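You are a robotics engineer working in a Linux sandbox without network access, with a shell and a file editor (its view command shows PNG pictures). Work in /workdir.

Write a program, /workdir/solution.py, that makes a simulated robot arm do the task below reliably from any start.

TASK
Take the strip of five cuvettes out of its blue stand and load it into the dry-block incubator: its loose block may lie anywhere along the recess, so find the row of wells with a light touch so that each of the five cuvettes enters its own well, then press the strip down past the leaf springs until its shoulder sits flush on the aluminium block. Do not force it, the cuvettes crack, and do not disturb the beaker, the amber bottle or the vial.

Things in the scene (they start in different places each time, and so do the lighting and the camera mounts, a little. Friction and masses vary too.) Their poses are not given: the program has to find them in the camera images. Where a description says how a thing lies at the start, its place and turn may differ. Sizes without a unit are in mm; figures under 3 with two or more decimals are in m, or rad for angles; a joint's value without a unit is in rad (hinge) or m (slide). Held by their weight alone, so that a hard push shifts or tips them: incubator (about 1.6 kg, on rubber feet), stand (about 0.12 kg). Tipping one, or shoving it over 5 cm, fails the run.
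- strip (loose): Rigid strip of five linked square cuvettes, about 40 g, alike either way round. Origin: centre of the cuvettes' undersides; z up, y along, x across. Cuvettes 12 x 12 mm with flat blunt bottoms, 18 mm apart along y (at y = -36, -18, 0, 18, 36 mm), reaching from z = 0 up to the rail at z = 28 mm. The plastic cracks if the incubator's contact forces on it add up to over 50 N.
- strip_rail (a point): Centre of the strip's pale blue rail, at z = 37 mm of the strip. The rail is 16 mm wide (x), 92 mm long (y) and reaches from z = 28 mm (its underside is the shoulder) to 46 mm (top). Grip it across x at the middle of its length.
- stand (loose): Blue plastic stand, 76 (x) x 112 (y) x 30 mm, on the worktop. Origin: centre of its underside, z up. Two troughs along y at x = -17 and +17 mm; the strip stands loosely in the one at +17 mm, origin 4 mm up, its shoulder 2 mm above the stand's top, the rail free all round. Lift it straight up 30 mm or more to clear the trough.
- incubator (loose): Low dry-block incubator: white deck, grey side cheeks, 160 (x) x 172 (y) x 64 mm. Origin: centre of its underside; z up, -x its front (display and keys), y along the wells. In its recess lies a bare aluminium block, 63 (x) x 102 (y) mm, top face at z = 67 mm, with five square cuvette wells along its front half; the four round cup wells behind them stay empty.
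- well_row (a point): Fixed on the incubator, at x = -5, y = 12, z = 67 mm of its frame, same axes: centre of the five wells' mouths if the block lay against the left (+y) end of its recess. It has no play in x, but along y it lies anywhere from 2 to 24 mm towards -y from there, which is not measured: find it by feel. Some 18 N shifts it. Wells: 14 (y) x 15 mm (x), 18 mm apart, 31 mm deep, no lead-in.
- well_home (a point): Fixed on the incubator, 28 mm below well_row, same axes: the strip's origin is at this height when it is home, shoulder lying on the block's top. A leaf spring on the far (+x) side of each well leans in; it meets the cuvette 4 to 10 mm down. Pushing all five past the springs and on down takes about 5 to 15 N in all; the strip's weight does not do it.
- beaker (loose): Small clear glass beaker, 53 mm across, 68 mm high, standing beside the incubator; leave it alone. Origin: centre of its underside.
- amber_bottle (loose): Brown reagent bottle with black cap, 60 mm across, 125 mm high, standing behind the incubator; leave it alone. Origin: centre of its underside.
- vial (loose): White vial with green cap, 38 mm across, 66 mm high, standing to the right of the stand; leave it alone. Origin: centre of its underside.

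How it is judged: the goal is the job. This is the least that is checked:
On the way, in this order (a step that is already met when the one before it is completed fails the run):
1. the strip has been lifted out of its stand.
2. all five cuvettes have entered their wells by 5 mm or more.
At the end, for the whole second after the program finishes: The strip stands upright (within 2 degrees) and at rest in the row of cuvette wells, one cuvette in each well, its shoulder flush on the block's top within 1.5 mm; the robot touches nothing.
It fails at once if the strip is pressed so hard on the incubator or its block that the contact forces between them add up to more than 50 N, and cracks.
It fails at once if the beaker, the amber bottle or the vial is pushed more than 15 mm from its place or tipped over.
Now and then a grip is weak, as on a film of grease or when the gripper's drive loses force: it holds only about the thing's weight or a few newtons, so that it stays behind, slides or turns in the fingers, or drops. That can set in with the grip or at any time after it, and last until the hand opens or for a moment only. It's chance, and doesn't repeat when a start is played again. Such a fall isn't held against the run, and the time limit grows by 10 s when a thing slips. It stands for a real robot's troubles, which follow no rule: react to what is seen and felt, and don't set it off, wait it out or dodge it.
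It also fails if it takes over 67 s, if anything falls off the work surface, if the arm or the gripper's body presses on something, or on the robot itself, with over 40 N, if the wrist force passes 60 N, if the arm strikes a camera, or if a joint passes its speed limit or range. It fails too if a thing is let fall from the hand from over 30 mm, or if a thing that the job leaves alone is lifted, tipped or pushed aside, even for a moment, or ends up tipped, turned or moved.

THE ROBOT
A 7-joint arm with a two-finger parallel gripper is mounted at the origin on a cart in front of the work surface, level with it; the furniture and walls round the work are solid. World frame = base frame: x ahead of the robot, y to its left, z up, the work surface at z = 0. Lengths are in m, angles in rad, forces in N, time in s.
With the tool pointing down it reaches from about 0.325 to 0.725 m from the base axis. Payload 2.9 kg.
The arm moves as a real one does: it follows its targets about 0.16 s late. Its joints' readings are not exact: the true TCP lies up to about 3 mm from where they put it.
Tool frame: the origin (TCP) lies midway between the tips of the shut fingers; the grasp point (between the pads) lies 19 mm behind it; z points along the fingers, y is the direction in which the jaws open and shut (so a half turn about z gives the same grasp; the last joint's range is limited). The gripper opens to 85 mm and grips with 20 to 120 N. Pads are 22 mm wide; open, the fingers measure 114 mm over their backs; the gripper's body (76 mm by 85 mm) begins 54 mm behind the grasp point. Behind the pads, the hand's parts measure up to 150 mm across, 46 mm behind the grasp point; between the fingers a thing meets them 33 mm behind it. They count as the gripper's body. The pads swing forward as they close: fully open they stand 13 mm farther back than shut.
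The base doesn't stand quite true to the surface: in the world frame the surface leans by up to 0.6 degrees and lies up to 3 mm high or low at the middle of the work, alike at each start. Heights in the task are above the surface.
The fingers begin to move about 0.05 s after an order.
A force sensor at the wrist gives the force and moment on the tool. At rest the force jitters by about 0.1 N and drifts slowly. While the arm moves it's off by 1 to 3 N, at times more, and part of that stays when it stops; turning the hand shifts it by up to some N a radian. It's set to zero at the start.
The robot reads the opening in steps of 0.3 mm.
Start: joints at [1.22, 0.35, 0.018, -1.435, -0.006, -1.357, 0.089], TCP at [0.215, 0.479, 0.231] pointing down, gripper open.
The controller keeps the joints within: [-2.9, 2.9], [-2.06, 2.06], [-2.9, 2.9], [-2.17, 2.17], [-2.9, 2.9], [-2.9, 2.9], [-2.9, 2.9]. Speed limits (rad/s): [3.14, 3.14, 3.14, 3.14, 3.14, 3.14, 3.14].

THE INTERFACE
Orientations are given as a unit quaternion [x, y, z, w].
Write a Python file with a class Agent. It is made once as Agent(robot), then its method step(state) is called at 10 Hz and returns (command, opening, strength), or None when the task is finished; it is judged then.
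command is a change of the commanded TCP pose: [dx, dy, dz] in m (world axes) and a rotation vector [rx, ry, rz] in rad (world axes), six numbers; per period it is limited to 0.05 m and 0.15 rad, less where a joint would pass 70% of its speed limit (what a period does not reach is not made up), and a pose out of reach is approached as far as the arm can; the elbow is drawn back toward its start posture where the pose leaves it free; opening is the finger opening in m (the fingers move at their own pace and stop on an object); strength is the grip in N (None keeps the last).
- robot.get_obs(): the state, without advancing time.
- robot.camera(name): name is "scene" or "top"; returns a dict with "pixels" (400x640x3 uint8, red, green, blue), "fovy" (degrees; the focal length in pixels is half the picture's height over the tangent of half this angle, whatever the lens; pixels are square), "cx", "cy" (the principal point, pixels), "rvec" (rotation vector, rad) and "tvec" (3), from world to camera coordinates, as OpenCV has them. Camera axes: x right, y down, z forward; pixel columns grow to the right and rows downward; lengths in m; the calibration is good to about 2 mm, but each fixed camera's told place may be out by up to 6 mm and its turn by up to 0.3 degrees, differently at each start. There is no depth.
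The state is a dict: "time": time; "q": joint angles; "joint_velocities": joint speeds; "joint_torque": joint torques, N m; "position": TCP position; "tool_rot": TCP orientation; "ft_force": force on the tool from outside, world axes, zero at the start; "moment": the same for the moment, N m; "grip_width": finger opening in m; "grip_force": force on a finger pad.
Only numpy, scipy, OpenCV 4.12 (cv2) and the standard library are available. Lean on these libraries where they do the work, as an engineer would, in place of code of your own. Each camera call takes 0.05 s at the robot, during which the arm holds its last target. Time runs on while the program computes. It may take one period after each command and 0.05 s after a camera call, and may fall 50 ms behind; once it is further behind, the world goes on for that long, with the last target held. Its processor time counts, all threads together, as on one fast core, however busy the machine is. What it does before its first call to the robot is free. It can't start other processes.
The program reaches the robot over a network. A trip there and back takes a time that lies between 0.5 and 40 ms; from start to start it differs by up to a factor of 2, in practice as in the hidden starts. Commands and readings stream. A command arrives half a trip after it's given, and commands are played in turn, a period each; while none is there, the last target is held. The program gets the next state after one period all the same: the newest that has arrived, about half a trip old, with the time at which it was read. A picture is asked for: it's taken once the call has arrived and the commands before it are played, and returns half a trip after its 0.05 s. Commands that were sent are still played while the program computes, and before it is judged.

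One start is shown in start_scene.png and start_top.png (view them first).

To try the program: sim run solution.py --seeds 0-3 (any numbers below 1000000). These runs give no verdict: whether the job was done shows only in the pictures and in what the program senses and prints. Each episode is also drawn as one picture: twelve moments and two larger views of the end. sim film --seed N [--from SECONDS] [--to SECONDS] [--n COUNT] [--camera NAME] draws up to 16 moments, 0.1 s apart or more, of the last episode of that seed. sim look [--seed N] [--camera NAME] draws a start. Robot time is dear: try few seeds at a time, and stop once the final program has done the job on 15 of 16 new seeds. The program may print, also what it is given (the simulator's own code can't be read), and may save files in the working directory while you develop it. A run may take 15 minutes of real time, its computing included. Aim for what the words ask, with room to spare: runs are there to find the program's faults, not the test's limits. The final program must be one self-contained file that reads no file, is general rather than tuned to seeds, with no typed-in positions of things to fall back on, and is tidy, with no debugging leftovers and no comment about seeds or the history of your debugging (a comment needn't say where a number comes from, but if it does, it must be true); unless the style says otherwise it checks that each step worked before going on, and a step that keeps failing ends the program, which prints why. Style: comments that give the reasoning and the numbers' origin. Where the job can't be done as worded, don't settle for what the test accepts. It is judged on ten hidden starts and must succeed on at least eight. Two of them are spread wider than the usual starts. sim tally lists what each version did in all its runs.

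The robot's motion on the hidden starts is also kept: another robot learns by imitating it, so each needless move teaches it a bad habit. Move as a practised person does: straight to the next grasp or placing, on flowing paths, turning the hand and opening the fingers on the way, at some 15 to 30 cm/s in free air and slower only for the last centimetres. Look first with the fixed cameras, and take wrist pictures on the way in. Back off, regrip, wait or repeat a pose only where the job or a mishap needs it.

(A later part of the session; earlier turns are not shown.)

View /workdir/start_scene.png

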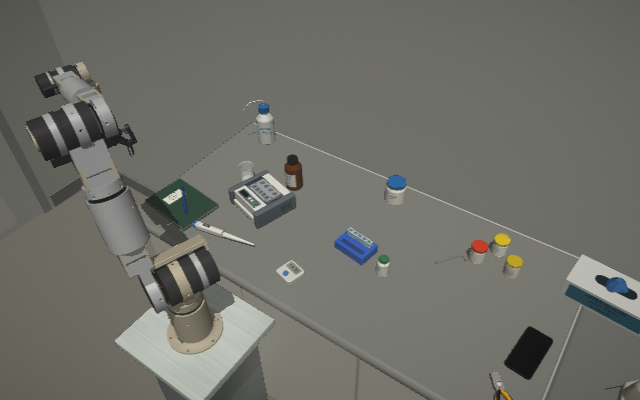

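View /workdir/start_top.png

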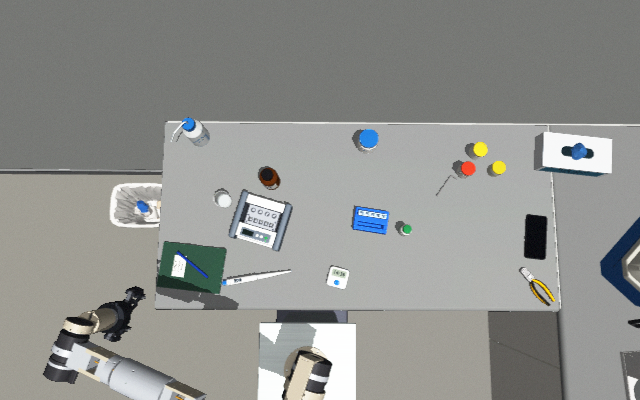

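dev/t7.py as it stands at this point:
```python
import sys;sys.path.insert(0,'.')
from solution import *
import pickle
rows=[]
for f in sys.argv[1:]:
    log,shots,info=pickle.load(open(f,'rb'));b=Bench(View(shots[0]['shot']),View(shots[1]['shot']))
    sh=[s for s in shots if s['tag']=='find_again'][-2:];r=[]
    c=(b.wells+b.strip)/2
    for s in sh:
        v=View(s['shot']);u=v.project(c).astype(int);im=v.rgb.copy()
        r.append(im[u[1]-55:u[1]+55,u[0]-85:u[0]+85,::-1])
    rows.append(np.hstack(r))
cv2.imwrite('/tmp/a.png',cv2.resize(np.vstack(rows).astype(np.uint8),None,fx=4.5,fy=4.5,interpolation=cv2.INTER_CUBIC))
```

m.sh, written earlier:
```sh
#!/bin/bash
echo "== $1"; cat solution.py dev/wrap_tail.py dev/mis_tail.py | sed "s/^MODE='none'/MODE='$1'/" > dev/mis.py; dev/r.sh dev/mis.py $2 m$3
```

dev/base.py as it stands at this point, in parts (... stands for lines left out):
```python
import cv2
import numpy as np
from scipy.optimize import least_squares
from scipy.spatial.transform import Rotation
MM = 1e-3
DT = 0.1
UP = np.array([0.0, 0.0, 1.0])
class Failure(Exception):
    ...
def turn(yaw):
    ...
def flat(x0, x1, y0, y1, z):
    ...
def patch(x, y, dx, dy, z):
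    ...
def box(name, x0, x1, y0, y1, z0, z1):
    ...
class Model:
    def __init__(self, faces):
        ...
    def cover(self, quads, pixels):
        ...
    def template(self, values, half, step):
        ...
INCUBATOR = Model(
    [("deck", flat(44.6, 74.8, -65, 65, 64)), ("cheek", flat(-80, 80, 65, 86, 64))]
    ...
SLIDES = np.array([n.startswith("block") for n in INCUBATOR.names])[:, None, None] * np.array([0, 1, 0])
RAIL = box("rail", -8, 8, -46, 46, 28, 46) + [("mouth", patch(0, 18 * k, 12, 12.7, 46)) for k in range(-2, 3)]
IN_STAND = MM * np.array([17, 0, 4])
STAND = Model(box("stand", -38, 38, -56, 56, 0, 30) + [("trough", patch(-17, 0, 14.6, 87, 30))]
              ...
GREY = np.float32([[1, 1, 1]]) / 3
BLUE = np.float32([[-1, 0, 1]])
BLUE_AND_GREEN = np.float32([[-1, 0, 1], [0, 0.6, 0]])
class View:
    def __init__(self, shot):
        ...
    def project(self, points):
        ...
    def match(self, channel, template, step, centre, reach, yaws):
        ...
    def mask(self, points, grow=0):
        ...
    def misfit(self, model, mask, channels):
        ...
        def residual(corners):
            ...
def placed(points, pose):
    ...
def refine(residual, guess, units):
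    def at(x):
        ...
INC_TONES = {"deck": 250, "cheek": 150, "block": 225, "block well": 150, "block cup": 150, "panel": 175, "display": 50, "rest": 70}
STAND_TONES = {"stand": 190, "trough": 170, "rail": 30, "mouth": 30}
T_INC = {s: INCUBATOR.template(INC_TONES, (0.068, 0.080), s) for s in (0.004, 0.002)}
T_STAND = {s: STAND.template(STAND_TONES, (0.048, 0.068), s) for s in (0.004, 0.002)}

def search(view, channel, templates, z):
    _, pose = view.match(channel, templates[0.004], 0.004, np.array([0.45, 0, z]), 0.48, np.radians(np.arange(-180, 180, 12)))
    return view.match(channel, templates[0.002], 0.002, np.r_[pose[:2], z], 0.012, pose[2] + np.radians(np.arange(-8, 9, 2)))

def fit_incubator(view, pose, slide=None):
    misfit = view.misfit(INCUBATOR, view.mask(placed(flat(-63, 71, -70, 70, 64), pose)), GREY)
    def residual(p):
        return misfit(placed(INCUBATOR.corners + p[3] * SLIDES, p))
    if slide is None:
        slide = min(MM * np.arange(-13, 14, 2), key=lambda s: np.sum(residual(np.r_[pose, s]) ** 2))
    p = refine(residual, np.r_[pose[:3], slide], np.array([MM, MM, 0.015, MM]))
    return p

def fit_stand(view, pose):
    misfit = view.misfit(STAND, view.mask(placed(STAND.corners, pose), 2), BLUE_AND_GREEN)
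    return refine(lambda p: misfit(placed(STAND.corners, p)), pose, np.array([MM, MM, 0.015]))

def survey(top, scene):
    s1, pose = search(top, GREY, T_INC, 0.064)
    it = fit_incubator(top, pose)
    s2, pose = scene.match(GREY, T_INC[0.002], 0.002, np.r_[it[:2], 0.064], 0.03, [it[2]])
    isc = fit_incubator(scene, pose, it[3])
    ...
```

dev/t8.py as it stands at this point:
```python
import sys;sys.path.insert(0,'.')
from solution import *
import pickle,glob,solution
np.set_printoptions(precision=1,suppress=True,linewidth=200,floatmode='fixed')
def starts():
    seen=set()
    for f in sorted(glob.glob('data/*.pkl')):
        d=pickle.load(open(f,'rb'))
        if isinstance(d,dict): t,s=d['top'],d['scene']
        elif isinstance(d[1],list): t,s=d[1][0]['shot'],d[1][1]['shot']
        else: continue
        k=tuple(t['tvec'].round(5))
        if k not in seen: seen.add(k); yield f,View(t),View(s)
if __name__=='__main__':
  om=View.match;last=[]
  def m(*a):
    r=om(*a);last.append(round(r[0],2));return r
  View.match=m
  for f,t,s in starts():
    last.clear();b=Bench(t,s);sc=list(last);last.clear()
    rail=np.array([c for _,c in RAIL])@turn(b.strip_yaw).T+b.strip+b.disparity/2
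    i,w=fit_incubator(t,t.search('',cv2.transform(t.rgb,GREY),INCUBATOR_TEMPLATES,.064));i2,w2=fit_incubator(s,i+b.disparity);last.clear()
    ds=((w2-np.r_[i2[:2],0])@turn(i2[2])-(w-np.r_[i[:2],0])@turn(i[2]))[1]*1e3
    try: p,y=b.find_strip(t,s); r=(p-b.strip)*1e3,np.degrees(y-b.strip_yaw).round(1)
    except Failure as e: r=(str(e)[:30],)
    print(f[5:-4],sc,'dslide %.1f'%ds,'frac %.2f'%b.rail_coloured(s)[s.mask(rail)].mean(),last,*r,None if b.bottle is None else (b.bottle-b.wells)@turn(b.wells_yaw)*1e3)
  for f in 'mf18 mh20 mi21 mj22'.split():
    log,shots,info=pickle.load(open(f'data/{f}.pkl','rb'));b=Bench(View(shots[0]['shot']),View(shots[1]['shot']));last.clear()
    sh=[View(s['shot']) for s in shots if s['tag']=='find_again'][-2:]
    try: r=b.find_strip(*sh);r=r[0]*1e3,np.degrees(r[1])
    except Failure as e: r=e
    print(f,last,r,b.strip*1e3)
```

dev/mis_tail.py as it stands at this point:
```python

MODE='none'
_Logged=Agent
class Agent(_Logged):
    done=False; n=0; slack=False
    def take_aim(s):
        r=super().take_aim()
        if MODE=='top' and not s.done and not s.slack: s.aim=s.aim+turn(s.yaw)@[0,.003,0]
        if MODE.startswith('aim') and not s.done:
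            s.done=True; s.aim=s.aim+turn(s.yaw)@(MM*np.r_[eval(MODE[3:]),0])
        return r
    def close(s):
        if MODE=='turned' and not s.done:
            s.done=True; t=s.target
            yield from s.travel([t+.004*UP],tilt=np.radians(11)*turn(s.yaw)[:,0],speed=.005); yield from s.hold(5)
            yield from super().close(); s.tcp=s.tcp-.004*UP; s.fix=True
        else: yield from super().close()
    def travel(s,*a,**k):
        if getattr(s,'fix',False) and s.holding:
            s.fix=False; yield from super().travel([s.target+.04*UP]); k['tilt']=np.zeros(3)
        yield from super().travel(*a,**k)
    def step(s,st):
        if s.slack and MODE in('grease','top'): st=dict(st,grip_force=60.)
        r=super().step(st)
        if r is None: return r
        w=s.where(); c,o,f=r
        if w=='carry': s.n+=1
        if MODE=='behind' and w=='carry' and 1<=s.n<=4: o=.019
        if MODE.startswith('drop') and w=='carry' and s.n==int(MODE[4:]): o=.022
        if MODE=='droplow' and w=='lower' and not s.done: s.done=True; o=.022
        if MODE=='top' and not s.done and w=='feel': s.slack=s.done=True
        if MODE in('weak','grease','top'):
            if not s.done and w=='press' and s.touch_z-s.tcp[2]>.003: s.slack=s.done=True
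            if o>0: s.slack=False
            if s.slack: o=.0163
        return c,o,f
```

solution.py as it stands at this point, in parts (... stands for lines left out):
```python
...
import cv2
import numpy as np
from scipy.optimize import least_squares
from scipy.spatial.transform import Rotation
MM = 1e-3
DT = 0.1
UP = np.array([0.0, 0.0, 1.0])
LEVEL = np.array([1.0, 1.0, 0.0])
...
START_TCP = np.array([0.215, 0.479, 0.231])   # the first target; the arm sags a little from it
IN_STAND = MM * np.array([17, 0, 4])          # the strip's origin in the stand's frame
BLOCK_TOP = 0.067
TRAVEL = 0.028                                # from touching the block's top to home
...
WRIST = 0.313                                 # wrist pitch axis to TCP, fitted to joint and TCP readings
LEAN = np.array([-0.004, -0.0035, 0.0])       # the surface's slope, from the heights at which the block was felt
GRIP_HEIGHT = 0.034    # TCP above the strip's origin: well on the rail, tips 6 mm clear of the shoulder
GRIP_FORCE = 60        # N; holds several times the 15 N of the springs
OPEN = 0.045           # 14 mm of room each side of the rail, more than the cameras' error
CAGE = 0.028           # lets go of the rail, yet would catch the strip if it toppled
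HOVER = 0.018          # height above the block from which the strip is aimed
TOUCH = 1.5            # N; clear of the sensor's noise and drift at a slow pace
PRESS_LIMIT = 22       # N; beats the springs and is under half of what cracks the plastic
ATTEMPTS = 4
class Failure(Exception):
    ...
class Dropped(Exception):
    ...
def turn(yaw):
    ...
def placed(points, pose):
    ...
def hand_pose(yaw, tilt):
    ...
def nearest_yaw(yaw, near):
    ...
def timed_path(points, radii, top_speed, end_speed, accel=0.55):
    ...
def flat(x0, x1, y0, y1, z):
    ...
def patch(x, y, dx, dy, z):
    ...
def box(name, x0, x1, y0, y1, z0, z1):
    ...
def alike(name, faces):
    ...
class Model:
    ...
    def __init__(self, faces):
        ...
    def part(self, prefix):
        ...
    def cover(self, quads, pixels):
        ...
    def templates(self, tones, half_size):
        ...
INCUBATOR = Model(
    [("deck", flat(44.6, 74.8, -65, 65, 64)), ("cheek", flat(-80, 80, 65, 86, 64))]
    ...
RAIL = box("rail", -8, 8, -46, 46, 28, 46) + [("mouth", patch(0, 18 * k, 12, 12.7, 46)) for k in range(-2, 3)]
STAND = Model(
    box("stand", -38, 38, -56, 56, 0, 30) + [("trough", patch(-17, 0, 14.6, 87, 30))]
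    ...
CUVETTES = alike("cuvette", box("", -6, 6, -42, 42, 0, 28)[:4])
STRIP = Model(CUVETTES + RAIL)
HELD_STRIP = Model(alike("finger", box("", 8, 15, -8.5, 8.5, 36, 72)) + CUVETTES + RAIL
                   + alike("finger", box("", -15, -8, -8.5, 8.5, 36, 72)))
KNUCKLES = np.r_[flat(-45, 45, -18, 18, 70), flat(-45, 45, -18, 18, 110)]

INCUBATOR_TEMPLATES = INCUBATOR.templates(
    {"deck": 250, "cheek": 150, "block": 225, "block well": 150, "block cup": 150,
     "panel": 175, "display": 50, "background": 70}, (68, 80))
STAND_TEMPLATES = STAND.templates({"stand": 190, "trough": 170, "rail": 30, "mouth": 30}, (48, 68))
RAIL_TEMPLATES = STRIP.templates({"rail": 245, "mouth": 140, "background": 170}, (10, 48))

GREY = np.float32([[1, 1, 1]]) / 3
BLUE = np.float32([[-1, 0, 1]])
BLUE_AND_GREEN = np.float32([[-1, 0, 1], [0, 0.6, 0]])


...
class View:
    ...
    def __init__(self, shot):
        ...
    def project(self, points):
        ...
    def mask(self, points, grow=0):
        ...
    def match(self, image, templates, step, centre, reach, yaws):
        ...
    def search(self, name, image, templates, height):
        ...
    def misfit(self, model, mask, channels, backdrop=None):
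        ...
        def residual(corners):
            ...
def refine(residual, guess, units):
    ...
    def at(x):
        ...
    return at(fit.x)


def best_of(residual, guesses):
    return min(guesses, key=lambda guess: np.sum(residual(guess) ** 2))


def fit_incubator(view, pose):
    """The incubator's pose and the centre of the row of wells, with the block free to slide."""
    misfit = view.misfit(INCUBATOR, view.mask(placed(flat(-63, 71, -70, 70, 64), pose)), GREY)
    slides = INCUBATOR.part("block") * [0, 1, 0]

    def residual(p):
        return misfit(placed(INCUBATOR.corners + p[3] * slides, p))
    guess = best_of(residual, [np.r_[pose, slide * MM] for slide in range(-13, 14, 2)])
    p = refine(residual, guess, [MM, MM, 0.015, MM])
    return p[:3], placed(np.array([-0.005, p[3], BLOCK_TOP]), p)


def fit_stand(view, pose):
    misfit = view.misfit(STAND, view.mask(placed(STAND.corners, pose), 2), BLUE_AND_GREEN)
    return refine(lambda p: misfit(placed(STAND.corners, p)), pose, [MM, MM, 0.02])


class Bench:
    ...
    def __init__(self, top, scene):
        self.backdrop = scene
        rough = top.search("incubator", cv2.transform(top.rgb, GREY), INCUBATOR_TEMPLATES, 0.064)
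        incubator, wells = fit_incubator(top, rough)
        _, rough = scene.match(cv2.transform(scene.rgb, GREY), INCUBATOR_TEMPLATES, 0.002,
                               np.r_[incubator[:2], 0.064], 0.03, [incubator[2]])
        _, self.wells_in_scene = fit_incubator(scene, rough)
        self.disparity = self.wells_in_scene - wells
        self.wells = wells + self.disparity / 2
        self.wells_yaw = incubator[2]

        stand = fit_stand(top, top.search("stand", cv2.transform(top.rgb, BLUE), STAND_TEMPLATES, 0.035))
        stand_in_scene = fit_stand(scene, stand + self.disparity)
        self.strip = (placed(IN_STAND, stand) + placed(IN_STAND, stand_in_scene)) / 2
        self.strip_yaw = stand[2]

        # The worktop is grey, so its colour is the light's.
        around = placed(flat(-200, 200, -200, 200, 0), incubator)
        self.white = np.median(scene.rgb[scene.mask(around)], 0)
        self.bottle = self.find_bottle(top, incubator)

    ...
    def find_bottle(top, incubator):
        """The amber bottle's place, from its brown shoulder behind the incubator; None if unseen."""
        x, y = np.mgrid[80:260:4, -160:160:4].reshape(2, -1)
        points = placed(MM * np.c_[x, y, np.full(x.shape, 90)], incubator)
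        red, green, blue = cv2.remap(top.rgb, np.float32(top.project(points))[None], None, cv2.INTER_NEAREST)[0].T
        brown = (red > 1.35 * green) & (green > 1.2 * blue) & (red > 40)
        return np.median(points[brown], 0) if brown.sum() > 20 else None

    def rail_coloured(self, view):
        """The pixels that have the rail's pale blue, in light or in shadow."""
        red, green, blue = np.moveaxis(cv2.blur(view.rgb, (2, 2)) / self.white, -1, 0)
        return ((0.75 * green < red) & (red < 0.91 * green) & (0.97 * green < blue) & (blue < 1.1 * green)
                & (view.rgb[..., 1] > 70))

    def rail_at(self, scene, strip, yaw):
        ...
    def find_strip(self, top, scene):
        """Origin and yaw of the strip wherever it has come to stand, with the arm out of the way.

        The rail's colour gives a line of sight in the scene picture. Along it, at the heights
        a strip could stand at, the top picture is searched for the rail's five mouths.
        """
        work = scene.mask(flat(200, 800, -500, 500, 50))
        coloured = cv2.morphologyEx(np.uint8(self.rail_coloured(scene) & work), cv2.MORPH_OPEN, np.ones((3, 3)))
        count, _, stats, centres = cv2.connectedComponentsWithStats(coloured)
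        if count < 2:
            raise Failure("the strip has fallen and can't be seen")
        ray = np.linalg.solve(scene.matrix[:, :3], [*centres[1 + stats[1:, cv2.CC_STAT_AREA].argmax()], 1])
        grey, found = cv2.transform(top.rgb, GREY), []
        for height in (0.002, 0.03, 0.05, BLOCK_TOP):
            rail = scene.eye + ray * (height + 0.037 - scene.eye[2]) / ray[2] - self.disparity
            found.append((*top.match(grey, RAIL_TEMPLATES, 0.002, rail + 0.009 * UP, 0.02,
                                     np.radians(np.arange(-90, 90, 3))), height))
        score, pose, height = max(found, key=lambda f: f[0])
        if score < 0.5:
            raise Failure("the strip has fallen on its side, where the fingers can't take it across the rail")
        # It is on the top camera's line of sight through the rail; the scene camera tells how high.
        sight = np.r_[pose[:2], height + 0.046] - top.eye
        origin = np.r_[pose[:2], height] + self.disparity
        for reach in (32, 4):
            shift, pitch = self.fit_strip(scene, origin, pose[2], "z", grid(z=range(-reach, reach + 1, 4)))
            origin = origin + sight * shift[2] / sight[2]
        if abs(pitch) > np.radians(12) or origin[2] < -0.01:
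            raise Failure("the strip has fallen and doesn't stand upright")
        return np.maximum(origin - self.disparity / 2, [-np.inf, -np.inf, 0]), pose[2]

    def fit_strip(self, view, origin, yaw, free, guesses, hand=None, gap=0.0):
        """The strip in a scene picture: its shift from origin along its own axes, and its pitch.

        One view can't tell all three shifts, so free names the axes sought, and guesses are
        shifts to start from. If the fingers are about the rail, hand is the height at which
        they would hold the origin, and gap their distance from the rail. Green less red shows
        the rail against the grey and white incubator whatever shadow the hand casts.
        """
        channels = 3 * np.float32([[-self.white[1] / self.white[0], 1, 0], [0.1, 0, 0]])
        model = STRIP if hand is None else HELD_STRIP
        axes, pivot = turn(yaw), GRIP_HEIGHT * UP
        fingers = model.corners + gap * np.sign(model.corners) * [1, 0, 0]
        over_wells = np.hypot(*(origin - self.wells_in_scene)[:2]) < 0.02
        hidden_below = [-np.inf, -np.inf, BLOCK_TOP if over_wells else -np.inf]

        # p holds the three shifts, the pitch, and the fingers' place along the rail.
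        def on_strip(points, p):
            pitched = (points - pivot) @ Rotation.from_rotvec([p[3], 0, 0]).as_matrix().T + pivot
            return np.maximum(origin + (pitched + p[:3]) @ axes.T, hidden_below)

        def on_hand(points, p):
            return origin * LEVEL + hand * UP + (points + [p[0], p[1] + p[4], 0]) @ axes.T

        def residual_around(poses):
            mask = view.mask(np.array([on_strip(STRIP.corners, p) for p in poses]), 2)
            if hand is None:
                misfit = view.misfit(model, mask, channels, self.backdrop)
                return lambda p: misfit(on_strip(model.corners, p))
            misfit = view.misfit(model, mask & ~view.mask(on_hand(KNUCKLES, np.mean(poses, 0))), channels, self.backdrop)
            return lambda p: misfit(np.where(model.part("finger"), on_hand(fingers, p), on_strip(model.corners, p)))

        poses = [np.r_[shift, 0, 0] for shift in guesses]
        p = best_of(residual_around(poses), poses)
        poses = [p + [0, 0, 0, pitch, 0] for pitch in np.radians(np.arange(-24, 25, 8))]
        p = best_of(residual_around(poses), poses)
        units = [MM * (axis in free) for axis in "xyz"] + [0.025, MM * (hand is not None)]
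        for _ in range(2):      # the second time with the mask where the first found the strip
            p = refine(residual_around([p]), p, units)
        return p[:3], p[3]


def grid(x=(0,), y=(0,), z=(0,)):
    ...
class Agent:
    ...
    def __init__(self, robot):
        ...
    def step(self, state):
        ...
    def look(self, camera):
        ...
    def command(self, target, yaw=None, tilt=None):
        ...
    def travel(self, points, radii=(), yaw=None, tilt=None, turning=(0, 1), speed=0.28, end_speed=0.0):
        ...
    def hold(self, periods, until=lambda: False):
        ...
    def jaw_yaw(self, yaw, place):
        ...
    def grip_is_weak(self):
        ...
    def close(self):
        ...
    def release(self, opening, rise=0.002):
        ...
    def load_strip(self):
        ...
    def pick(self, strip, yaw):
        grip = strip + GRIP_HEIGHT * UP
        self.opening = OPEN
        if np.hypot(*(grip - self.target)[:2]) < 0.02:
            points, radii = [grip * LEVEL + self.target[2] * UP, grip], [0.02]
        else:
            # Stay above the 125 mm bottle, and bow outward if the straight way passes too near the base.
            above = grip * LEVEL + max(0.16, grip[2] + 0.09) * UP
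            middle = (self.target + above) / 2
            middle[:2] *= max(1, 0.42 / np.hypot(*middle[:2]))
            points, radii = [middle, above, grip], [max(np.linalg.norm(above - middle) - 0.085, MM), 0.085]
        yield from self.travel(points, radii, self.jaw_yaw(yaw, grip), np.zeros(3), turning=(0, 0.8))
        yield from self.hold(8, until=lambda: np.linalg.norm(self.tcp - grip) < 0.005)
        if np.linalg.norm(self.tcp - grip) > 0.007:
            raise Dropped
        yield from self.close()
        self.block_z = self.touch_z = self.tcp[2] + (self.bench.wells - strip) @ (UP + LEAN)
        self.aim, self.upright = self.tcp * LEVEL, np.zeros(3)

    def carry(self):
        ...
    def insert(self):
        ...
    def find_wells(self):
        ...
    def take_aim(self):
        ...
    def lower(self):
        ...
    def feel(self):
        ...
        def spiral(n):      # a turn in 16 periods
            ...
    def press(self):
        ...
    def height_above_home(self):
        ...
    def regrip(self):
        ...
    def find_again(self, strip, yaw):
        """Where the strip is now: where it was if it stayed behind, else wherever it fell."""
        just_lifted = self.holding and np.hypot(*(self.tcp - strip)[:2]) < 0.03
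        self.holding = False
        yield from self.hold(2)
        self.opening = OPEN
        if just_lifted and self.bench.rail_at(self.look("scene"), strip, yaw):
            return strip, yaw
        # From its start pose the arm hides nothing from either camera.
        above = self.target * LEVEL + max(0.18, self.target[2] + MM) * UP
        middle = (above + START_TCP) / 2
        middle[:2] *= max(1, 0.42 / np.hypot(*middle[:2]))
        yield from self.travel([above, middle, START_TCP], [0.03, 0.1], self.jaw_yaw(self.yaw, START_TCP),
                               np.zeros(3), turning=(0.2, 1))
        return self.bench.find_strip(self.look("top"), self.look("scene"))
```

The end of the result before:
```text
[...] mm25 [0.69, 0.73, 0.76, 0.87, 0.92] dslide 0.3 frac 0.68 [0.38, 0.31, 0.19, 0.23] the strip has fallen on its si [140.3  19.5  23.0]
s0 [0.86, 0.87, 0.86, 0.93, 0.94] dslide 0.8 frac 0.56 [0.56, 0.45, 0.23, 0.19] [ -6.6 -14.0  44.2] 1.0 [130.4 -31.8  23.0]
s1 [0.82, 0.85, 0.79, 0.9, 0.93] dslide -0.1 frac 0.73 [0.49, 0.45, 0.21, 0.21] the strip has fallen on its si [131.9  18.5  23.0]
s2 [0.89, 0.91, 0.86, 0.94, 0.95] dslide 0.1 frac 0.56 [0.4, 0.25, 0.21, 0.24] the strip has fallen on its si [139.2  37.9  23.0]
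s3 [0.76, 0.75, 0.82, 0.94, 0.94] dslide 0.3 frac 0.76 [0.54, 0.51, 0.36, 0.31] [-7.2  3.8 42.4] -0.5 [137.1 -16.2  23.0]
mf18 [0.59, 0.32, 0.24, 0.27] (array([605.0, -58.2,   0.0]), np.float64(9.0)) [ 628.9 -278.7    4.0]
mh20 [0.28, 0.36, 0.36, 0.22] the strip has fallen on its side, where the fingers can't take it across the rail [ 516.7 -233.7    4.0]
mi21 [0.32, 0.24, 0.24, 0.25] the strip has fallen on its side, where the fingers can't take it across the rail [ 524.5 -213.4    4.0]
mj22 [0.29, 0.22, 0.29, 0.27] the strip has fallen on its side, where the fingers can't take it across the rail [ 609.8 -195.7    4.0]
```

```bash
cd /workdir; python3 - <<'E'
s=open('solution.py').read()
s=s.replace('''RAIL_TEMPLATES = STRIP.templates({"rail": 245, "mouth": 140, "background": 170}, (10, 48))''','''RAIL_TEMPLATES = STRIP.templates({"rail": 245, "mouth": 180, "background": 150}, (14, 52))''')
a=s.index("def fit_incubator");b=s.index("def fit_stand")
s=s[:a]+'''def fit_incubator(view, pose, slide=None):
    """The incubator's pose, and its block's slide from the middle of the recess unless that is given."""
    misfit = view.misfit(INCUBATOR, view.mask(placed(flat(-63, 71, -70, 70, 64), pose)), GREY)
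    slides = INCUBATOR.part("block") * [0, 1, 0]

    def residual(p):
        return misfit(placed(INCUBATOR.corners + p[3] * slides, p))
    guesses = MM * np.arange(-13, 14, 2) if slide is None else [slide]
    p = refine(residual, best_of(residual, [np.r_[pose, g] for g in guesses]), [MM, MM, 0.015, MM * (slide is None)])
    return p[:3], p[3]


'''+s[b:]
a=s.index("        self.backdrop = scene\n");b=s.index("        self.disparity =")
s=s[:a]+'''        rough = top.search("incubator", cv2.transform(top.rgb, GREY), INCUBATOR_TEMPLATES, 0.064)
        incubator, slide = fit_incubator(top, rough)
        _, rough = scene.match(cv2.transform(scene.rgb, GREY), INCUBATOR_TEMPLATES, 0.002,
                               np.r_[incubator[:2], 0.064], 0.03, [incubator[2]])
        # In some lights the scene camera hardly sees the wells, so the slide is the top camera's.
        row = np.array([-0.005, slide, BLOCK_TOP])
        wells, self.wells_in_scene = placed(row, incubator), placed(row, fit_incubator(scene, rough, slide)[0])
'''+s[b:]
s=s.replace('''        self.bottle = self.find_bottle(top, incubator)
''','''        # The scene without the strip, as far as it is known.
        scene.rgb[scene.mask(placed(STAND.corners, stand_in_scene), 2)] = self.white
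        self.backdrop = scene
        self.bottle = self.find_bottle(top, incubator)
''')
a=s.index("    def rail_coloured(self, view):");b=s.index("    def fit_strip(self")
s=s[:a]+'''    def strip_pixels(self, scene):
        """Pixels of a scene picture that are pale blue and weren't at the start. Greys out the stand."""
        red, green, blue = np.moveaxis(scene.rgb / self.white, -1, 0)
        stand = cv2.dilate(np.uint8((blue > 1.6 * red) & (scene.rgb[..., 2] > 60)), np.ones((3, 3), np.uint8))
        scene.rgb[stand > 0] = self.white

        def tint(view):     # the rail has about 15 % less red than green, in light or in shadow
            red, green, _ = np.moveaxis(cv2.blur(view.rgb, (2, 2)) / self.white, -1, 0)
            return (green - red) / np.maximum(green, 0.6)
        return tint(scene) - np.maximum(tint(self.backdrop), 0) > 0.06

    def rail_at(self, scene, strip, yaw):
        """Whether the rail still shows about where the strip stood."""
        rail = np.array([corners for _, corners in RAIL]) @ turn(yaw).T + strip + self.disparity / 2
        return self.strip_pixels(scene)[scene.mask(rail)].mean() > 0.25

    def find_strip(self, top, scene):
        """Origin and yaw of the strip wherever it has come to stand, with the arm out of the way.

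        Its colour gives a line of sight in the scene picture. Along that, at the heights a
        strip could stand at, the top picture is searched for the rail.
        """
        pixels = np.uint8(self.strip_pixels(scene) & scene.mask(flat(250, 780, -500, 450, 50)))
        count, _, stats, centres = cv2.connectedComponentsWithStats(
            cv2.morphologyEx(pixels, cv2.MORPH_OPEN, np.ones((3, 3), np.uint8)))
        if count < 2:
            raise Failure("the strip has fallen and can't be seen")
        ray = np.linalg.solve(scene.matrix[:, :3], [*centres[1 + stats[1:, cv2.CC_STAT_AREA].argmax()], 1])
        grey, found = cv2.transform(top.rgb, GREY), []
        for height in (0, 0.03, 0.06):
            rail = scene.eye + ray * (height + 0.037 - scene.eye[2]) / ray[2] - self.disparity
            found.append((*top.match(grey, RAIL_TEMPLATES, 0.002, rail + 0.009 * UP, 0.024,
                                     np.radians(np.arange(-90, 90, 3))), height))
        _, pose, height = max(found, key=lambda f: f[0])
        # It is on the top camera's line of sight through the rail; the scene camera tells how high.
        sight = np.r_[pose[:2], height + 0.046] - top.eye
        origin = np.r_[pose[:2], height] + self.disparity
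        for reach in (48, 4):
            shift, pitch = self.fit_strip(scene, origin, pose[2], "z", grid(z=range(-reach, reach + 1, 4)))
            origin = origin + sight * shift[2] / sight[2]
        # On its side or upside down, the rail lies 30 mm too low.
        if abs(pitch) > np.radians(12) or origin[2] < -0.012:
            raise Failure("the strip has fallen over, so the fingers can't take it by the rail")
        return np.maximum(origin - self.disparity / 2, [-np.inf, -np.inf, 0]), pose[2]

'''+s[b:]
s=s.replace('''        just_lifted = self.holding and np.hypot(*(self.tcp - strip)[:2]) < 0.03
        self.holding = False
        yield from self.hold(2)
        self.opening = OPEN
        if just_lifted and self.bench.rail_at(self.look("scene"), strip, yaw):
            return strip, yaw
''','''        was_held, self.holding = self.holding, False
        yield from self.hold(2)
        self.opening = OPEN
        if was_held and np.hypot(*(self.tcp - strip)[:2]) < 0.03 and self.bench.rail_at(self.look("scene"), strip, yaw):
            return strip, yaw
''')
open('solution.py','w').write(s)
t=open('dev/t8.py').read()
a=t.index("    last.clear();b=Bench(t,s)");b=t.index("    try: p,y")
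t=t[:a]+'''    import copy
    b=Bench(t,copy.deepcopy(s));sc=list(last);last.clear()
    rail=np.array([c for _,c in RAIL])@turn(b.strip_yaw).T+b.strip+b.disparity/2;fr=b.strip_pixels(copy.deepcopy(s))[s.mask(rail)].mean()
'''+t[b:]
a=t.index("    print(f[5:-4]");b=t.index("  for f in 'mf18")
t=t[:a]+"    print(f[5:-4],'frac %.2f'%fr,last,*r)\n"+t[b:]
t+='''  for f in sorted(glob.glob('data/[cm]*.pkl')):
    log,shots,info=pickle.load(open(f,'rb'));b=Bench(View(shots[0]['shot']),View(shots[1]['shot']))
    rail=np.array([c for _,c in RAIL])@turn(b.strip_yaw).T+b.strip+b.disparity/2
    print(f,[(s['tag'],round(float(b.strip_pixels(View(s['shot']))[View(s['shot']).mask(rail)].mean()),2)) for s in shots[2:4] if s['name']=='scene'])
'''
open('dev/t8.py','w').write(t)
E
python3 dev/t8.py; sed -i "s/data\/\[a-d\]/data\/[a-e]/" dev/t6.py; python3 dev/t6.py | cut -c1-40
```

```text
b4 frac 0.65 [0.81, 0.77, 0.34] [-1.7 -0.3  4.4] 0.4
b5 frac 0.62 [0.78, 0.77, 0.55] [-0.5 -0.1  0.5] 0.3
b6 frac 0.74 [0.75, 0.73, 0.54] [ 0.8 -0.2  0.1] 1.6
b7 frac 0.63 [0.8, 0.81, 0.39] [ 0.8 -2.1  0.4] -0.1
b8 frac 0.66 [0.83, 0.83, 0.67] [-1.6 -0.3  4.6] 1.0
b9 frac 0.62 [0.73, 0.71, 0.54] [ 0.7  1.3 -0.7] 1.2
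c10 frac 0.72 [0.8, 0.84, 0.26] [ 1.0  0.5 -1.5] 3.0
c11 frac 0.74 [0.83, 0.85, 0.44] [-1.4 -0.2  3.8] -0.0
c12 frac 0.72 [0.76, 0.74, 0.47] [-1.7 -1.4  3.9] -0.7
ma13 frac 0.74 [0.85, 0.85, 0.59] [-0.5 -0.1  1.1] -1.4
mb14 frac 0.73 [0.84, 0.85, 0.31] [ 1.5  0.3 -1.0] 1.3
mc15 frac 0.65 [0.68, 0.69, 0.43] [ 1.5 -1.4 -0.7] 1.2
md16 frac 0.55 [0.84, 0.83, 0.61] [-2.0  2.5 39.5] 0.3
me17 frac 0.75 [0.76, 0.75, 0.55] [-7.6  2.6 41.5] -0.4
mf18 frac 0.67 [0.88, 0.86, 0.42] [ 0.8 -0.4 -1.0] 1.1
mg19 frac 0.71 [0.83, 0.82, 0.41] [-0.7 -0.6  1.2] 1.4
mh20 frac 0.72 [0.83, 0.85, 0.38] [ 0.5 -0.9  0.8] 1.1
mi21 frac 0.72 [0.83, 0.82, 0.4] [ 0.7  0.1 -0.4] -0.3
mj22 frac 0.62 [0.78, 0.77, 0.5] [ 0.4 -1.5  0.3] 0.1
ml24 frac 0.50 [0.73, 0.7, 0.42] [ 0.3 -1.6  4.1] -0.8
mm25 frac 0.67 [0.84, 0.85, 0.47] [ 0.7 -0.7 -1.2] 0.0
s0 frac 0.72 [0.83, 0.81, 0.46] [ 1.0  0.4 -0.7] 1.0
s1 frac 0.77 [0.86, 0.86, 0.3] [ 0.8  1.3 -1.1] 1.5
s2 frac 0.67 [0.83, 0.81, 0.3] [ 1.1 -0.5 -1.3] -0.1
s3 frac 0.78 [0.85, 0.85, 0.48] [-0.8  0.5  1.7] -0.5
mf18 [0.8, 0.27, 0.29] (array([603.1, -58.5,   0.0]), np.float64(9.0)) [ 628.9 -278.7    4.0]
mh20 [0.84, 0.83, 0.67] (array([ 493.8, -224.1,   26.3]), np.float64(9.0)) [ 516.7 -233.7    4.0]
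mi21 [0.47, 0.37, 0.34] the strip has fallen over, so the fingers can't take it by the rail [ 524.5 -213.4    4.0]
mj22 [0.45, 0.32, 0.24] (array([556.5, -56.8,   0.0]), np.float64(-3.0000000000000004)) [ 609.8 -195.7    4.0]
data/c10.pkl [('take_aim', 0.0), ('height_above_home', 0.0)]
data/c11.pkl [('take_aim', 0.0), ('height_above_home', 0.0)]
data/c12.pkl [('take_aim', 0.0), ('height_above_home', 0.0)]
data/c4.pkl [('take_aim', 0.0), ('height_above_home', 0.0)]
data/c6.pkl [('take_aim', 0.0), ('height_above_home', 0.0)]
data/c9.pkl [('take_aim', 0.0), ('height_above_home', 0.0)]
data/ma13.pkl [('take_aim', 0.0), ('height_above_home', 0.0)]
data/mb14.pkl [('find_again', 0.75), ('take_aim', 0.0)]
data/mc15.pkl [('take_aim', 0.0), ('height_above_home', 0.0)]
data/md16.pkl [('find_again', 0.68), ('take_aim', 0.0)]
data/me17.pkl [('take_aim', 0.0), ('take_aim', 0.0)]
data/mf18.pkl [('find_again', 0.0)]
data/mg19.pkl [('take_aim', 0.0), ('regrip', 0.0)]
data/mh20.pkl [('find_again', 0.59)]
data/mi21.pkl [('find_again', 0.0)]
data/mj22.pkl [('find_again', 0.0)]
data/ml24.pkl [('take_aim', 0.0), ('regrip', 0.0)]
data/mm25.pkl [('take_aim', 0.0), ('regrip', 0.0)]
data/a0.pkl [-1.2  0.9] [-0.2  2.2] F [-
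data/a1.pkl [-2.0 -1.2] [-0.7 -0.0] F [-
data/a2.pkl [-1.0 -0.6] [0.3 0.6] F [-3.
data/a3.pkl [-1.5  0.7] [-0.1  1.7] F [-
data/b5.pkl [-1.9  0.7] [-2.0  1.1] F [-
data/b6.pkl [-0.9 -1.1] [0.4 0.0] F [-3.
data/b7.pkl [-1.7 -0.3] [-1.7 -0.2] F [-
data/b9.pkl [ 0.4 -1.6] [2.1 0.3] F [-5.
data/c10.pkl [-0.3  0.4] [-0.6  0.5] F [
data/c11.pkl [-1.8  0.6] [-1.9  0.7] F [
data/c12.pkl [-1.4 -1.2] [-0.4 -0.0] F [
data/c4.pkl [-1.7  0.1] [-2.0  0.3] F [-
data/c6.pkl [-0.8 -0.4] [0.5 0.8] F [-1.
data/c9.pkl [-0.8 -0.4] [0.7 1.3] F [-2.
```

```bash
cd /workdir; python3 - <<'E'
s=open('solution.py').read()
a=s.index("        _, pose, height = max(found, key=lambda f: f[0])");b=s.index("        return np.maximum(origin - self.disparity / 2")
s=s[:a]+'''        score, pose, height = max(found, key=lambda f: f[0])
        # Where the two lines of sight meet gives the height roughly; a fit along the top camera's refines it.
        sight = np.r_[pose[:2], height + 0.046] - top.eye
        eye = top.eye + self.disparity
        along = np.linalg.lstsq(np.c_[sight, -ray], scene.eye + 0.012 * UP - eye, rcond=None)[0][0]
        origin = eye + along * sight - 0.046 * UP
        shift, pitch = self.fit_strip(scene, origin, pose[2], "z", grid(z=range(-8, 9, 4)))
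        origin = origin + sight * shift[2] / sight[2]
        if score < 0.58 or abs(pitch) > np.radians(12):      # upright rails score 0.68 and more, fallen ones under 0.5
            raise Failure("the strip has fallen over, so the fingers can't take it by the rail")
'''+s[b:]
s=s.replace("np.hypot(*(self.tcp - strip)[:2]) < 0.03 and self.bench.rail_at","np.hypot(*(self.tcp - strip)[:2]) < 0.012 and self.bench.rail_at")
open('solution.py','w').write(s)
E
python3 dev/t8.py | head -29; sed -i "s/MODE.startswith('drop') and w=='carry'/MODE.startswith('drop') and MODE!='droplow' and w=='carry'/" dev/mis_tail.py; dev/m.sh drop8 20 h; dev/m.sh droplow 23 k; dev/m.sh 'aim(0,3)' 26 n
```

```text
b4 frac 0.65 [0.81, 0.77, 0.34] [-1.7 -0.3  4.6] 0.4
b5 frac 0.62 [0.78, 0.77, 0.55] [-0.6 -0.1  1.1] 0.3
b6 frac 0.74 [0.75, 0.73, 0.54] [ 0.8 -0.1  0.6] 1.6
b7 frac 0.63 [0.8, 0.81, 0.39] [ 0.8 -2.1  0.5] -0.1
b8 frac 0.66 [0.83, 0.83, 0.67] [-1.6 -0.3  4.6] 1.0
b9 frac 0.62 [0.73, 0.71, 0.54] [0.5 1.4 0.1] 1.2
c10 frac 0.72 [0.8, 0.84, 0.26] [ 1.0  0.5 -1.6] 3.0
c11 frac 0.74 [0.83, 0.85, 0.44] [-1.4 -0.2  3.8] -0.0
c12 frac 0.72 [0.76, 0.74, 0.47] [-1.8 -1.4  4.4] -0.7
ma13 frac 0.74 [0.85, 0.85, 0.59] [-0.6 -0.1  1.9] -1.4
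mb14 frac 0.73 [0.84, 0.85, 0.31] [ 1.5  0.3 -1.3] 1.3
mc15 frac 0.65 [0.68, 0.69, 0.43] [ 1.5 -1.4 -0.5] 1.2
md16 frac 0.55 [0.84, 0.83, 0.61] [-0.1  0.5 14.3] 0.3
me17 frac 0.75 [0.76, 0.75, 0.55] [-1.0 -0.9  2.8] -0.4
mf18 frac 0.67 [0.88, 0.86, 0.42] [ 0.7 -0.3 -0.3] 1.1
mg19 frac 0.71 [0.83, 0.82, 0.41] [-0.9 -0.5  2.0] 1.4
mh20 frac 0.72 [0.83, 0.85, 0.38] [ 0.5 -0.9  0.8] 1.1
mi21 frac 0.72 [0.83, 0.82, 0.4] [ 0.7  0.2 -0.2] -0.3
mj22 frac 0.62 [0.78, 0.77, 0.5] [ 0.3 -1.4  1.2] 0.1
ml24 frac 0.50 [0.73, 0.7, 0.42] [ 0.3 -1.6  4.1] -0.8
mm25 frac 0.67 [0.84, 0.85, 0.47] [ 0.7 -0.7 -1.0] 0.0
s0 frac 0.72 [0.83, 0.81, 0.46] [ 0.9  0.4 -0.3] 1.0
s1 frac 0.77 [0.86, 0.86, 0.3] [ 0.7  1.4 -0.7] 1.5
s2 frac 0.67 [0.83, 0.81, 0.3] [ 1.0 -0.4 -0.6] -0.1
s3 frac 0.78 [0.85, 0.85, 0.48] [-0.8  0.5  1.4] -0.5
mf18 [0.8, 0.27, 0.29] (array([603.5, -58.6,   0.0]), np.float64(9.0)) [ 628.9 -278.7    4.0]
mh20 [0.84, 0.83, 0.67] (array([ 493.8, -224.1,   26.5]), np.float64(9.0)) [ 516.7 -233.7    4.0]
mi21 [0.47, 0.37, 0.34] the strip has fallen over, so the fingers can't take it by the rail [ 524.5 -213.4    4.0]
mj22 [0.45, 0.32, 0.24] the strip has fallen over, so the fingers can't take it by the rail [ 609.8 -195.7    4.0]
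== drop8
seed 20: ran (10.72 s, 0.27 s of it while the program computed)
  peaks (forces smoothed over 0.04 s; joint_speed as a share of its limit): {'wrist_N': 11.01, 'joint_speed': 0.32}
    The fingers don't hold the strip; looking for it.
    Stopped at 9.2 s: the strip has fallen over, so the fingers can't take it by the rail.
    pick:40 close:3 carry:10 find_again:36 end:1 gripF 0.0
1 run
== droplow
seed 23: ran (11.92 s, 0.28 s of it while the program computed)
  peaks (forces smoothed over 0.04 s; joint_speed as a share of its limit): {'wrist_N': 11.93, 'joint_speed': 0.32}
    aim [-1.4  0.4] pitch 0.4
    The fingers don't hold the strip; looking for it.
    Stopped at 10.4 s: the strip has fallen over, so the fingers can't take it by the rail.
    pick:39 close:3 carry:28 lower:3 find_again:27 end:1 gripF 0.0
1 run
== aim(0,3)
seed 26: ran (16.44 s, 0.16 s of it while the program computed)
  peaks (forces smoothed over 0.04 s; joint_speed as a share of its limit): {'wrist_N': 11.23, 'joint_speed': 0.29}
    aim [6.3 0.5] pitch -0.1
    lower False [0.7 0.2]
    pressed True home-aim [-0.9 -1.5] dz -0.2
    proud 0.2
    The strip is home.
    pick:43 close:3 carry:31 lower:18 feel:24 press:16 release:3 insert:9 end:1 gripF 60.9
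1 run
```

```bash
cd /workdir; python3 dev/t7.py data/mh20.pkl data/mk23.pkl; cat > dev/t9.py <<'E'
import sys;sys.path.insert(0,'.')
from solution import *
import pickle
om=View.match;of=Bench.fit_strip
for f in sys.argv[1:]:
    View.match=om
    log,shots,info=pickle.load(open(f,'rb'));b=Bench(View(shots[0]['shot']),View(shots[1]['shot']))
    View.match=lambda *a:(lambda r:(print(r),r)[1])(om(*a));Bench.fit_strip=lambda *a:(lambda r:(print('fit',a[2],r),r)[1])(of(*a))
    sh=[View(s['shot']) for s in shots if s['tag']=='find_again'][-2:]
    try: print(b.find_strip(*sh))
    except Failure as e: print(e)
    print(b.strip,b.wells)
E
python3 dev/t9.py data/mh20.pkl data/mk23.pkl
```

View /tmp/a.png

```text
(0.729867160320282, array([ 0.51316259, -0.23941635,  0.05235988]))
(0.7104285359382629, array([ 0.50901907, -0.23451447,  0.05235988]))
(0.42731404304504395, array([ 0.50069467, -0.23326334, -0.15707963]))
fit [ 0.51979821 -0.23091544  0.02525143] (array([0.        , 0.        , 0.01363543]), np.float64(0.29504863336516673))
the strip has fallen over, so the fingers can't take it by the rail
[ 0.5166744  -0.23369019  0.004     ] [0.5644776  0.18567799 0.067     ]
(0.37626874446868896, array([ 0.50614554,  0.17568268, -0.20943951]))
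(0.5598424673080444, array([ 0.49918298,  0.15826603, -0.26179939]))
(0.4512123465538025, array([ 0.49401327,  0.15828959, -0.36651914]))
fit [0.49873053 0.16402266 0.03722542] (array([ 0.       ,  0.       , -0.0060673]), np.float64(0.09595663996857767))
the strip has fallen over, so the fingers can't take it by the rail
[ 0.50133479 -0.21368805  0.004     ] [0.48474503 0.16800245 0.067     ]
```

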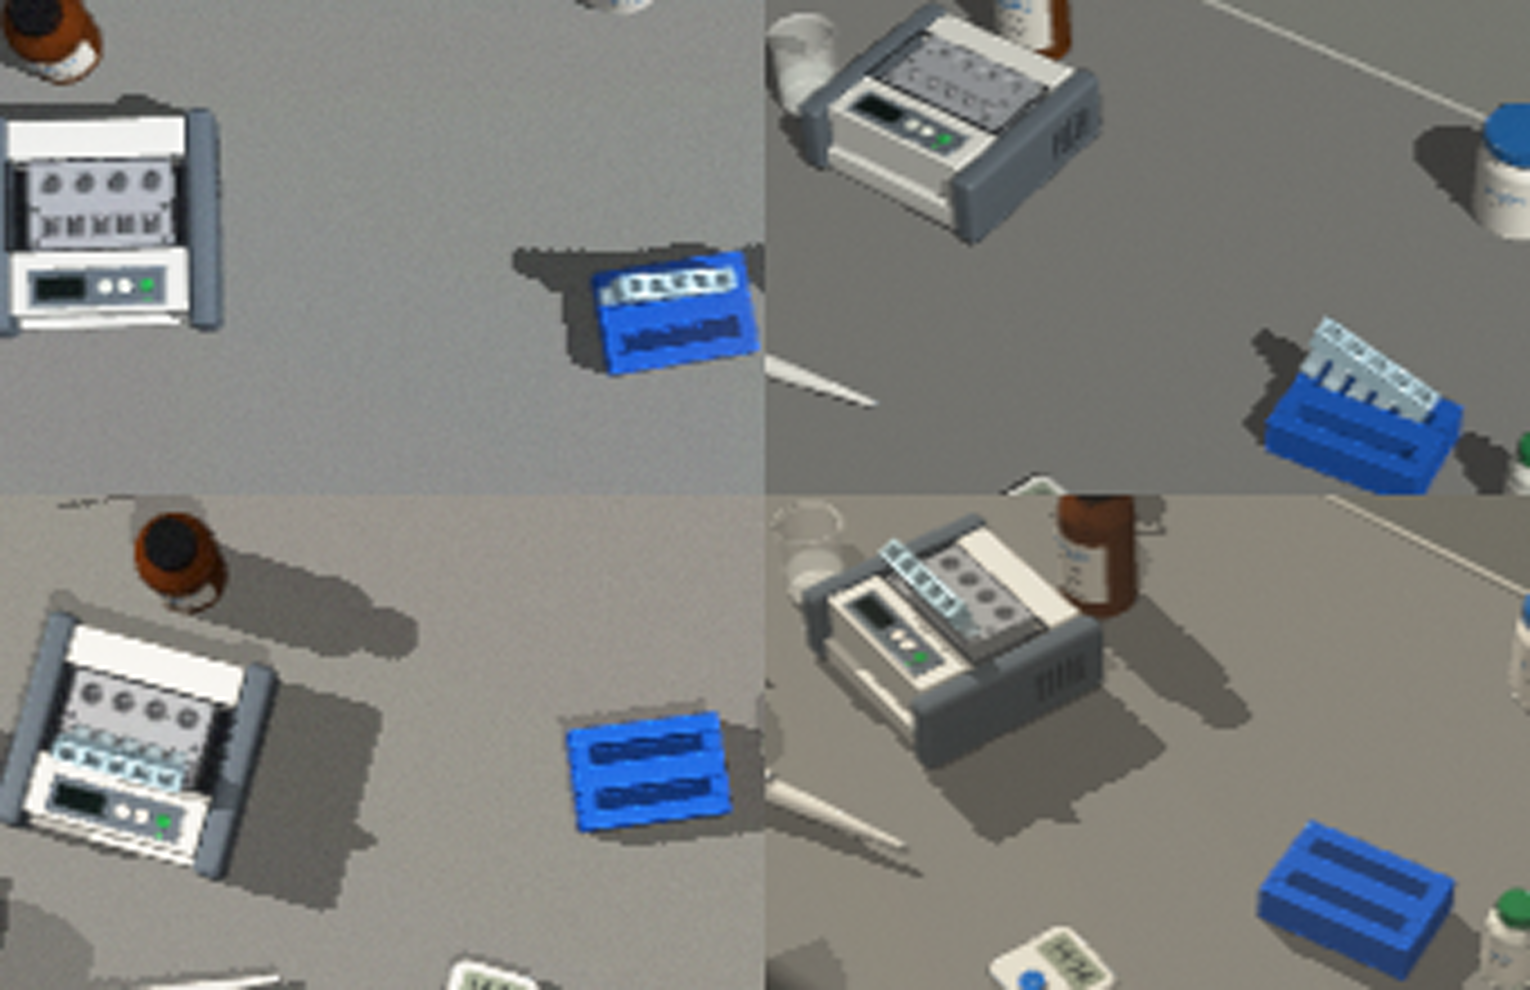

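```bash
cd /workdir; python3 - <<'E'
s=open('solution.py').read()
a=s.index("        # Where the two lines of sight meet");b=s.index("        return np.maximum(origin - self.disparity / 2")
s=s[:a]+'''        if score < 0.58:        # upright rails score 0.68 and more, fallen ones under 0.5
            raise Failure("the strip has fallen over, so the fingers can't take it by the rail")
        # The two lines of sight meet at the rail; the scene camera's passes about 12 mm under its top.
        sight, eye = np.r_[pose[:2], height + 0.046] - top.eye, top.eye + self.disparity
        along = np.linalg.lstsq(np.c_[sight, -ray], scene.eye + 0.012 * UP - eye, rcond=None)[0][0]
        origin = eye + along * sight - 0.046 * UP
'''+s[b:]
s=s.replace('''        grip = strip + GRIP_HEIGHT * UP
        self.opening = OPEN
''','''        grip = strip + GRIP_HEIGHT * UP
''')
s=s.replace('''        """Where the strip is now: where it was if it stayed behind, else wherever it fell."""''','''        """Where the strip is now: where it was if it stayed behind, on the wells, or wherever it fell."""''')
s=s.replace('''            return strip, yaw
        # From its start''','''            return strip, yaw
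        if was_held and np.hypot(*(self.tcp - self.bench.wells)[:2]) < 0.02:
            # It stands or leans in the wells' mouths, and jaws that close from far out set it upright.
            self.opening = 0.07
            yield from self.hold(8, until=lambda: self.state["grip_width"] > 0.06)
            return self.aim + (BLOCK_TOP - 0.002) * UP, self.yaw
        # From its start''')
open('solution.py','w').write(s)
E
python3 dev/t8.py | head -29 | cut -c1-80;  python3 dev/t9.py data/mh20.pkl; dev/m.sh drop8 20 h; dev/m.sh droplow 23,27 k
```

```text
b4 frac 0.65 [0.81, 0.77, 0.34] [-1.8 -0.2  5.1] 0.4
b5 frac 0.62 [0.78, 0.77, 0.55] [-1.2  0.3  5.6] 0.3
b6 frac 0.74 [0.75, 0.73, 0.54] [0.2 0.2 4.0] 1.6
b7 frac 0.63 [0.8, 0.81, 0.39] [ 0.5 -1.3  4.9] -0.1
b8 frac 0.66 [0.83, 0.83, 0.67] [-1.7 -0.0  6.3] 1.0
b9 frac 0.62 [0.73, 0.71, 0.54] [-0.3  1.5  3.6] 1.2
c10 frac 0.72 [0.8, 0.84, 0.26] [0.8 0.9 1.2] 3.0
c11 frac 0.74 [0.83, 0.85, 0.44] [-1.7  0.1  5.8] -0.0
c12 frac 0.72 [0.76, 0.74, 0.47] [-2.3 -1.0  7.6] -0.7
ma13 frac 0.74 [0.85, 0.85, 0.59] [-1.4  0.1  5.8] -1.4
mb14 frac 0.73 [0.84, 0.85, 0.31] [0.7 1.0 2.9] 1.3
mc15 frac 0.65 [0.68, 0.69, 0.43] [ 0.9 -1.1  3.6] 1.2
md16 frac 0.55 [0.84, 0.83, 0.61] [ 0.5 -0.1  5.8] 0.3
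me17 frac 0.75 [0.76, 0.75, 0.55] [-1.4 -0.6  5.2] -0.4
mf18 frac 0.67 [0.88, 0.86, 0.42] [-0.1  0.4  3.6] 1.1
mg19 frac 0.71 [0.83, 0.82, 0.41] [-1.7 -0.1  6.4] 1.4
mh20 frac 0.72 [0.83, 0.85, 0.38] [ 0.1 -0.3  4.4] 1.1
mi21 frac 0.72 [0.83, 0.82, 0.4] [0.4 0.5 2.7] -0.3
mj22 frac 0.62 [0.78, 0.77, 0.5] [-0.7 -0.7  6.7] 0.1
mk23 frac 0.72 [0.85, 0.84, 0.42] [-0.7  0.1  3.7] 0.6
ml24 frac 0.50 [0.73, 0.7, 0.42] [ 0.2 -1.5  5.0] -0.8
mm25 frac 0.67 [0.84, 0.85, 0.47] [ 0.2 -0.3  4.3] 0.0
mn26 frac 0.68 [0.79, 0.8, 0.37] [-1.4  0.9  5.5] 0.9
s0 frac 0.72 [0.83, 0.81, 0.46] [0.5 0.6 2.1] 1.0
s1 frac 0.77 [0.86, 0.86, 0.3] [0.3 1.8 1.7] 1.5
s2 frac 0.67 [0.83, 0.81, 0.3] [0.4 0.0 5.0] -0.1
s3 frac 0.78 [0.85, 0.85, 0.48] [-1.2  0.8  4.3] -0.5
mf18 [0.8, 0.27, 0.29] (array([605.1, -58.7,   0.0]), np.float64(9.0)) [ 628.9 -
mh20 [0.73, 0.71, 0.43] (array([ 515.2, -233.2,   25.3]), np.float64(3.000000000
(0.729867160320282, array([ 0.51316259, -0.23941635,  0.05235988]))
(0.7104285359382629, array([ 0.50901907, -0.23451447,  0.05235988]))
(0.42731404304504395, array([ 0.50069467, -0.23326334, -0.15707963]))
(array([ 0.51515447, -0.2332091 ,  0.02525143]), np.float64(0.05235987755982989))
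[ 0.5166744  -0.23369019  0.004     ] [0.5644776  0.18567799 0.067     ]
== drop8
seed 20: ran (21.43 s, 0.26 s of it while the program computed)
  peaks (forces smoothed over 0.04 s; joint_speed as a share of its limit): {'wrist_N': 11.01, 'joint_speed': 0.32}
    The fingers don't hold the strip; looking for it.
    aim [6.6 1.9] pitch 18.9
    The strip has turned in the fingers; levelling it.
    aim [7.6 3.7] pitch 15.2
    The strip has turned in the fingers; levelling it.
    aim [8.4 4.8] pitch 15.1
    The strip has turned in the fingers; levelling it.
    aim [0.9 0.1] pitch -2.3
    lower False [-0.1  2.5]
    aim [-10.9  -8.1] pitch -10.4
    The strip has turned in the fingers; levelling it.
    Stopped at 20.1 s: the wells can't be found.
    pick:40 close:3 carry:10 find_again:36 pick:39 close:3 carry:28 find_wells:34 end:1 gripF 0.0
1 run
== droplow
seed 23: ran (18.77 s, 0.15 s of it while the program computed)
  peaks (forces smoothed over 0.04 s; joint_speed as a share of its limit): {'wrist_N': 15.39, 'joint_speed': 0.32}
    aim [-1.4  0.4] pitch 0.2
    The fingers don't hold the strip; looking for it.
    aim [4.4 9.4] pitch 0.5
    lower False [-0.7 -1.3]
    aim [-1.2 -0. ] pitch 0.4
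    lower True [ 0.1 -0.3]
    pressed True home-aim [-0.3 -0.3] dz 8.2
    proud 0.6
    The strip is home.
    pick:39 close:3 carry:28 lower:3 find_again:7 pick:4 close:5 carry:11 lower:9 find_wells:10 lower:22 press:16 release:3 insert:9 end:1 gripF 0.0
seed 27: ran (14.27 s, 0.26 s of it while the program computed)
  peaks (forces smoothed over 0.04 s; joint_speed as a share of its limit): {'wrist_N': 9.02, 'joint_speed': 0.26}
    aim [-0.3  0.8] pitch 1.0
    The fingers don't hold the strip; looking for it.
    The fingers don't hold the strip; looking for it.
    Stopped at 12.8 s: the strip has fallen over, so the fingers can't take it by the rail.
    pick:42 close:3 carry:27 lower:3 find_again:7 pick:4 close:8 find_again:30 end:1 gripF 0.0
2 run
```

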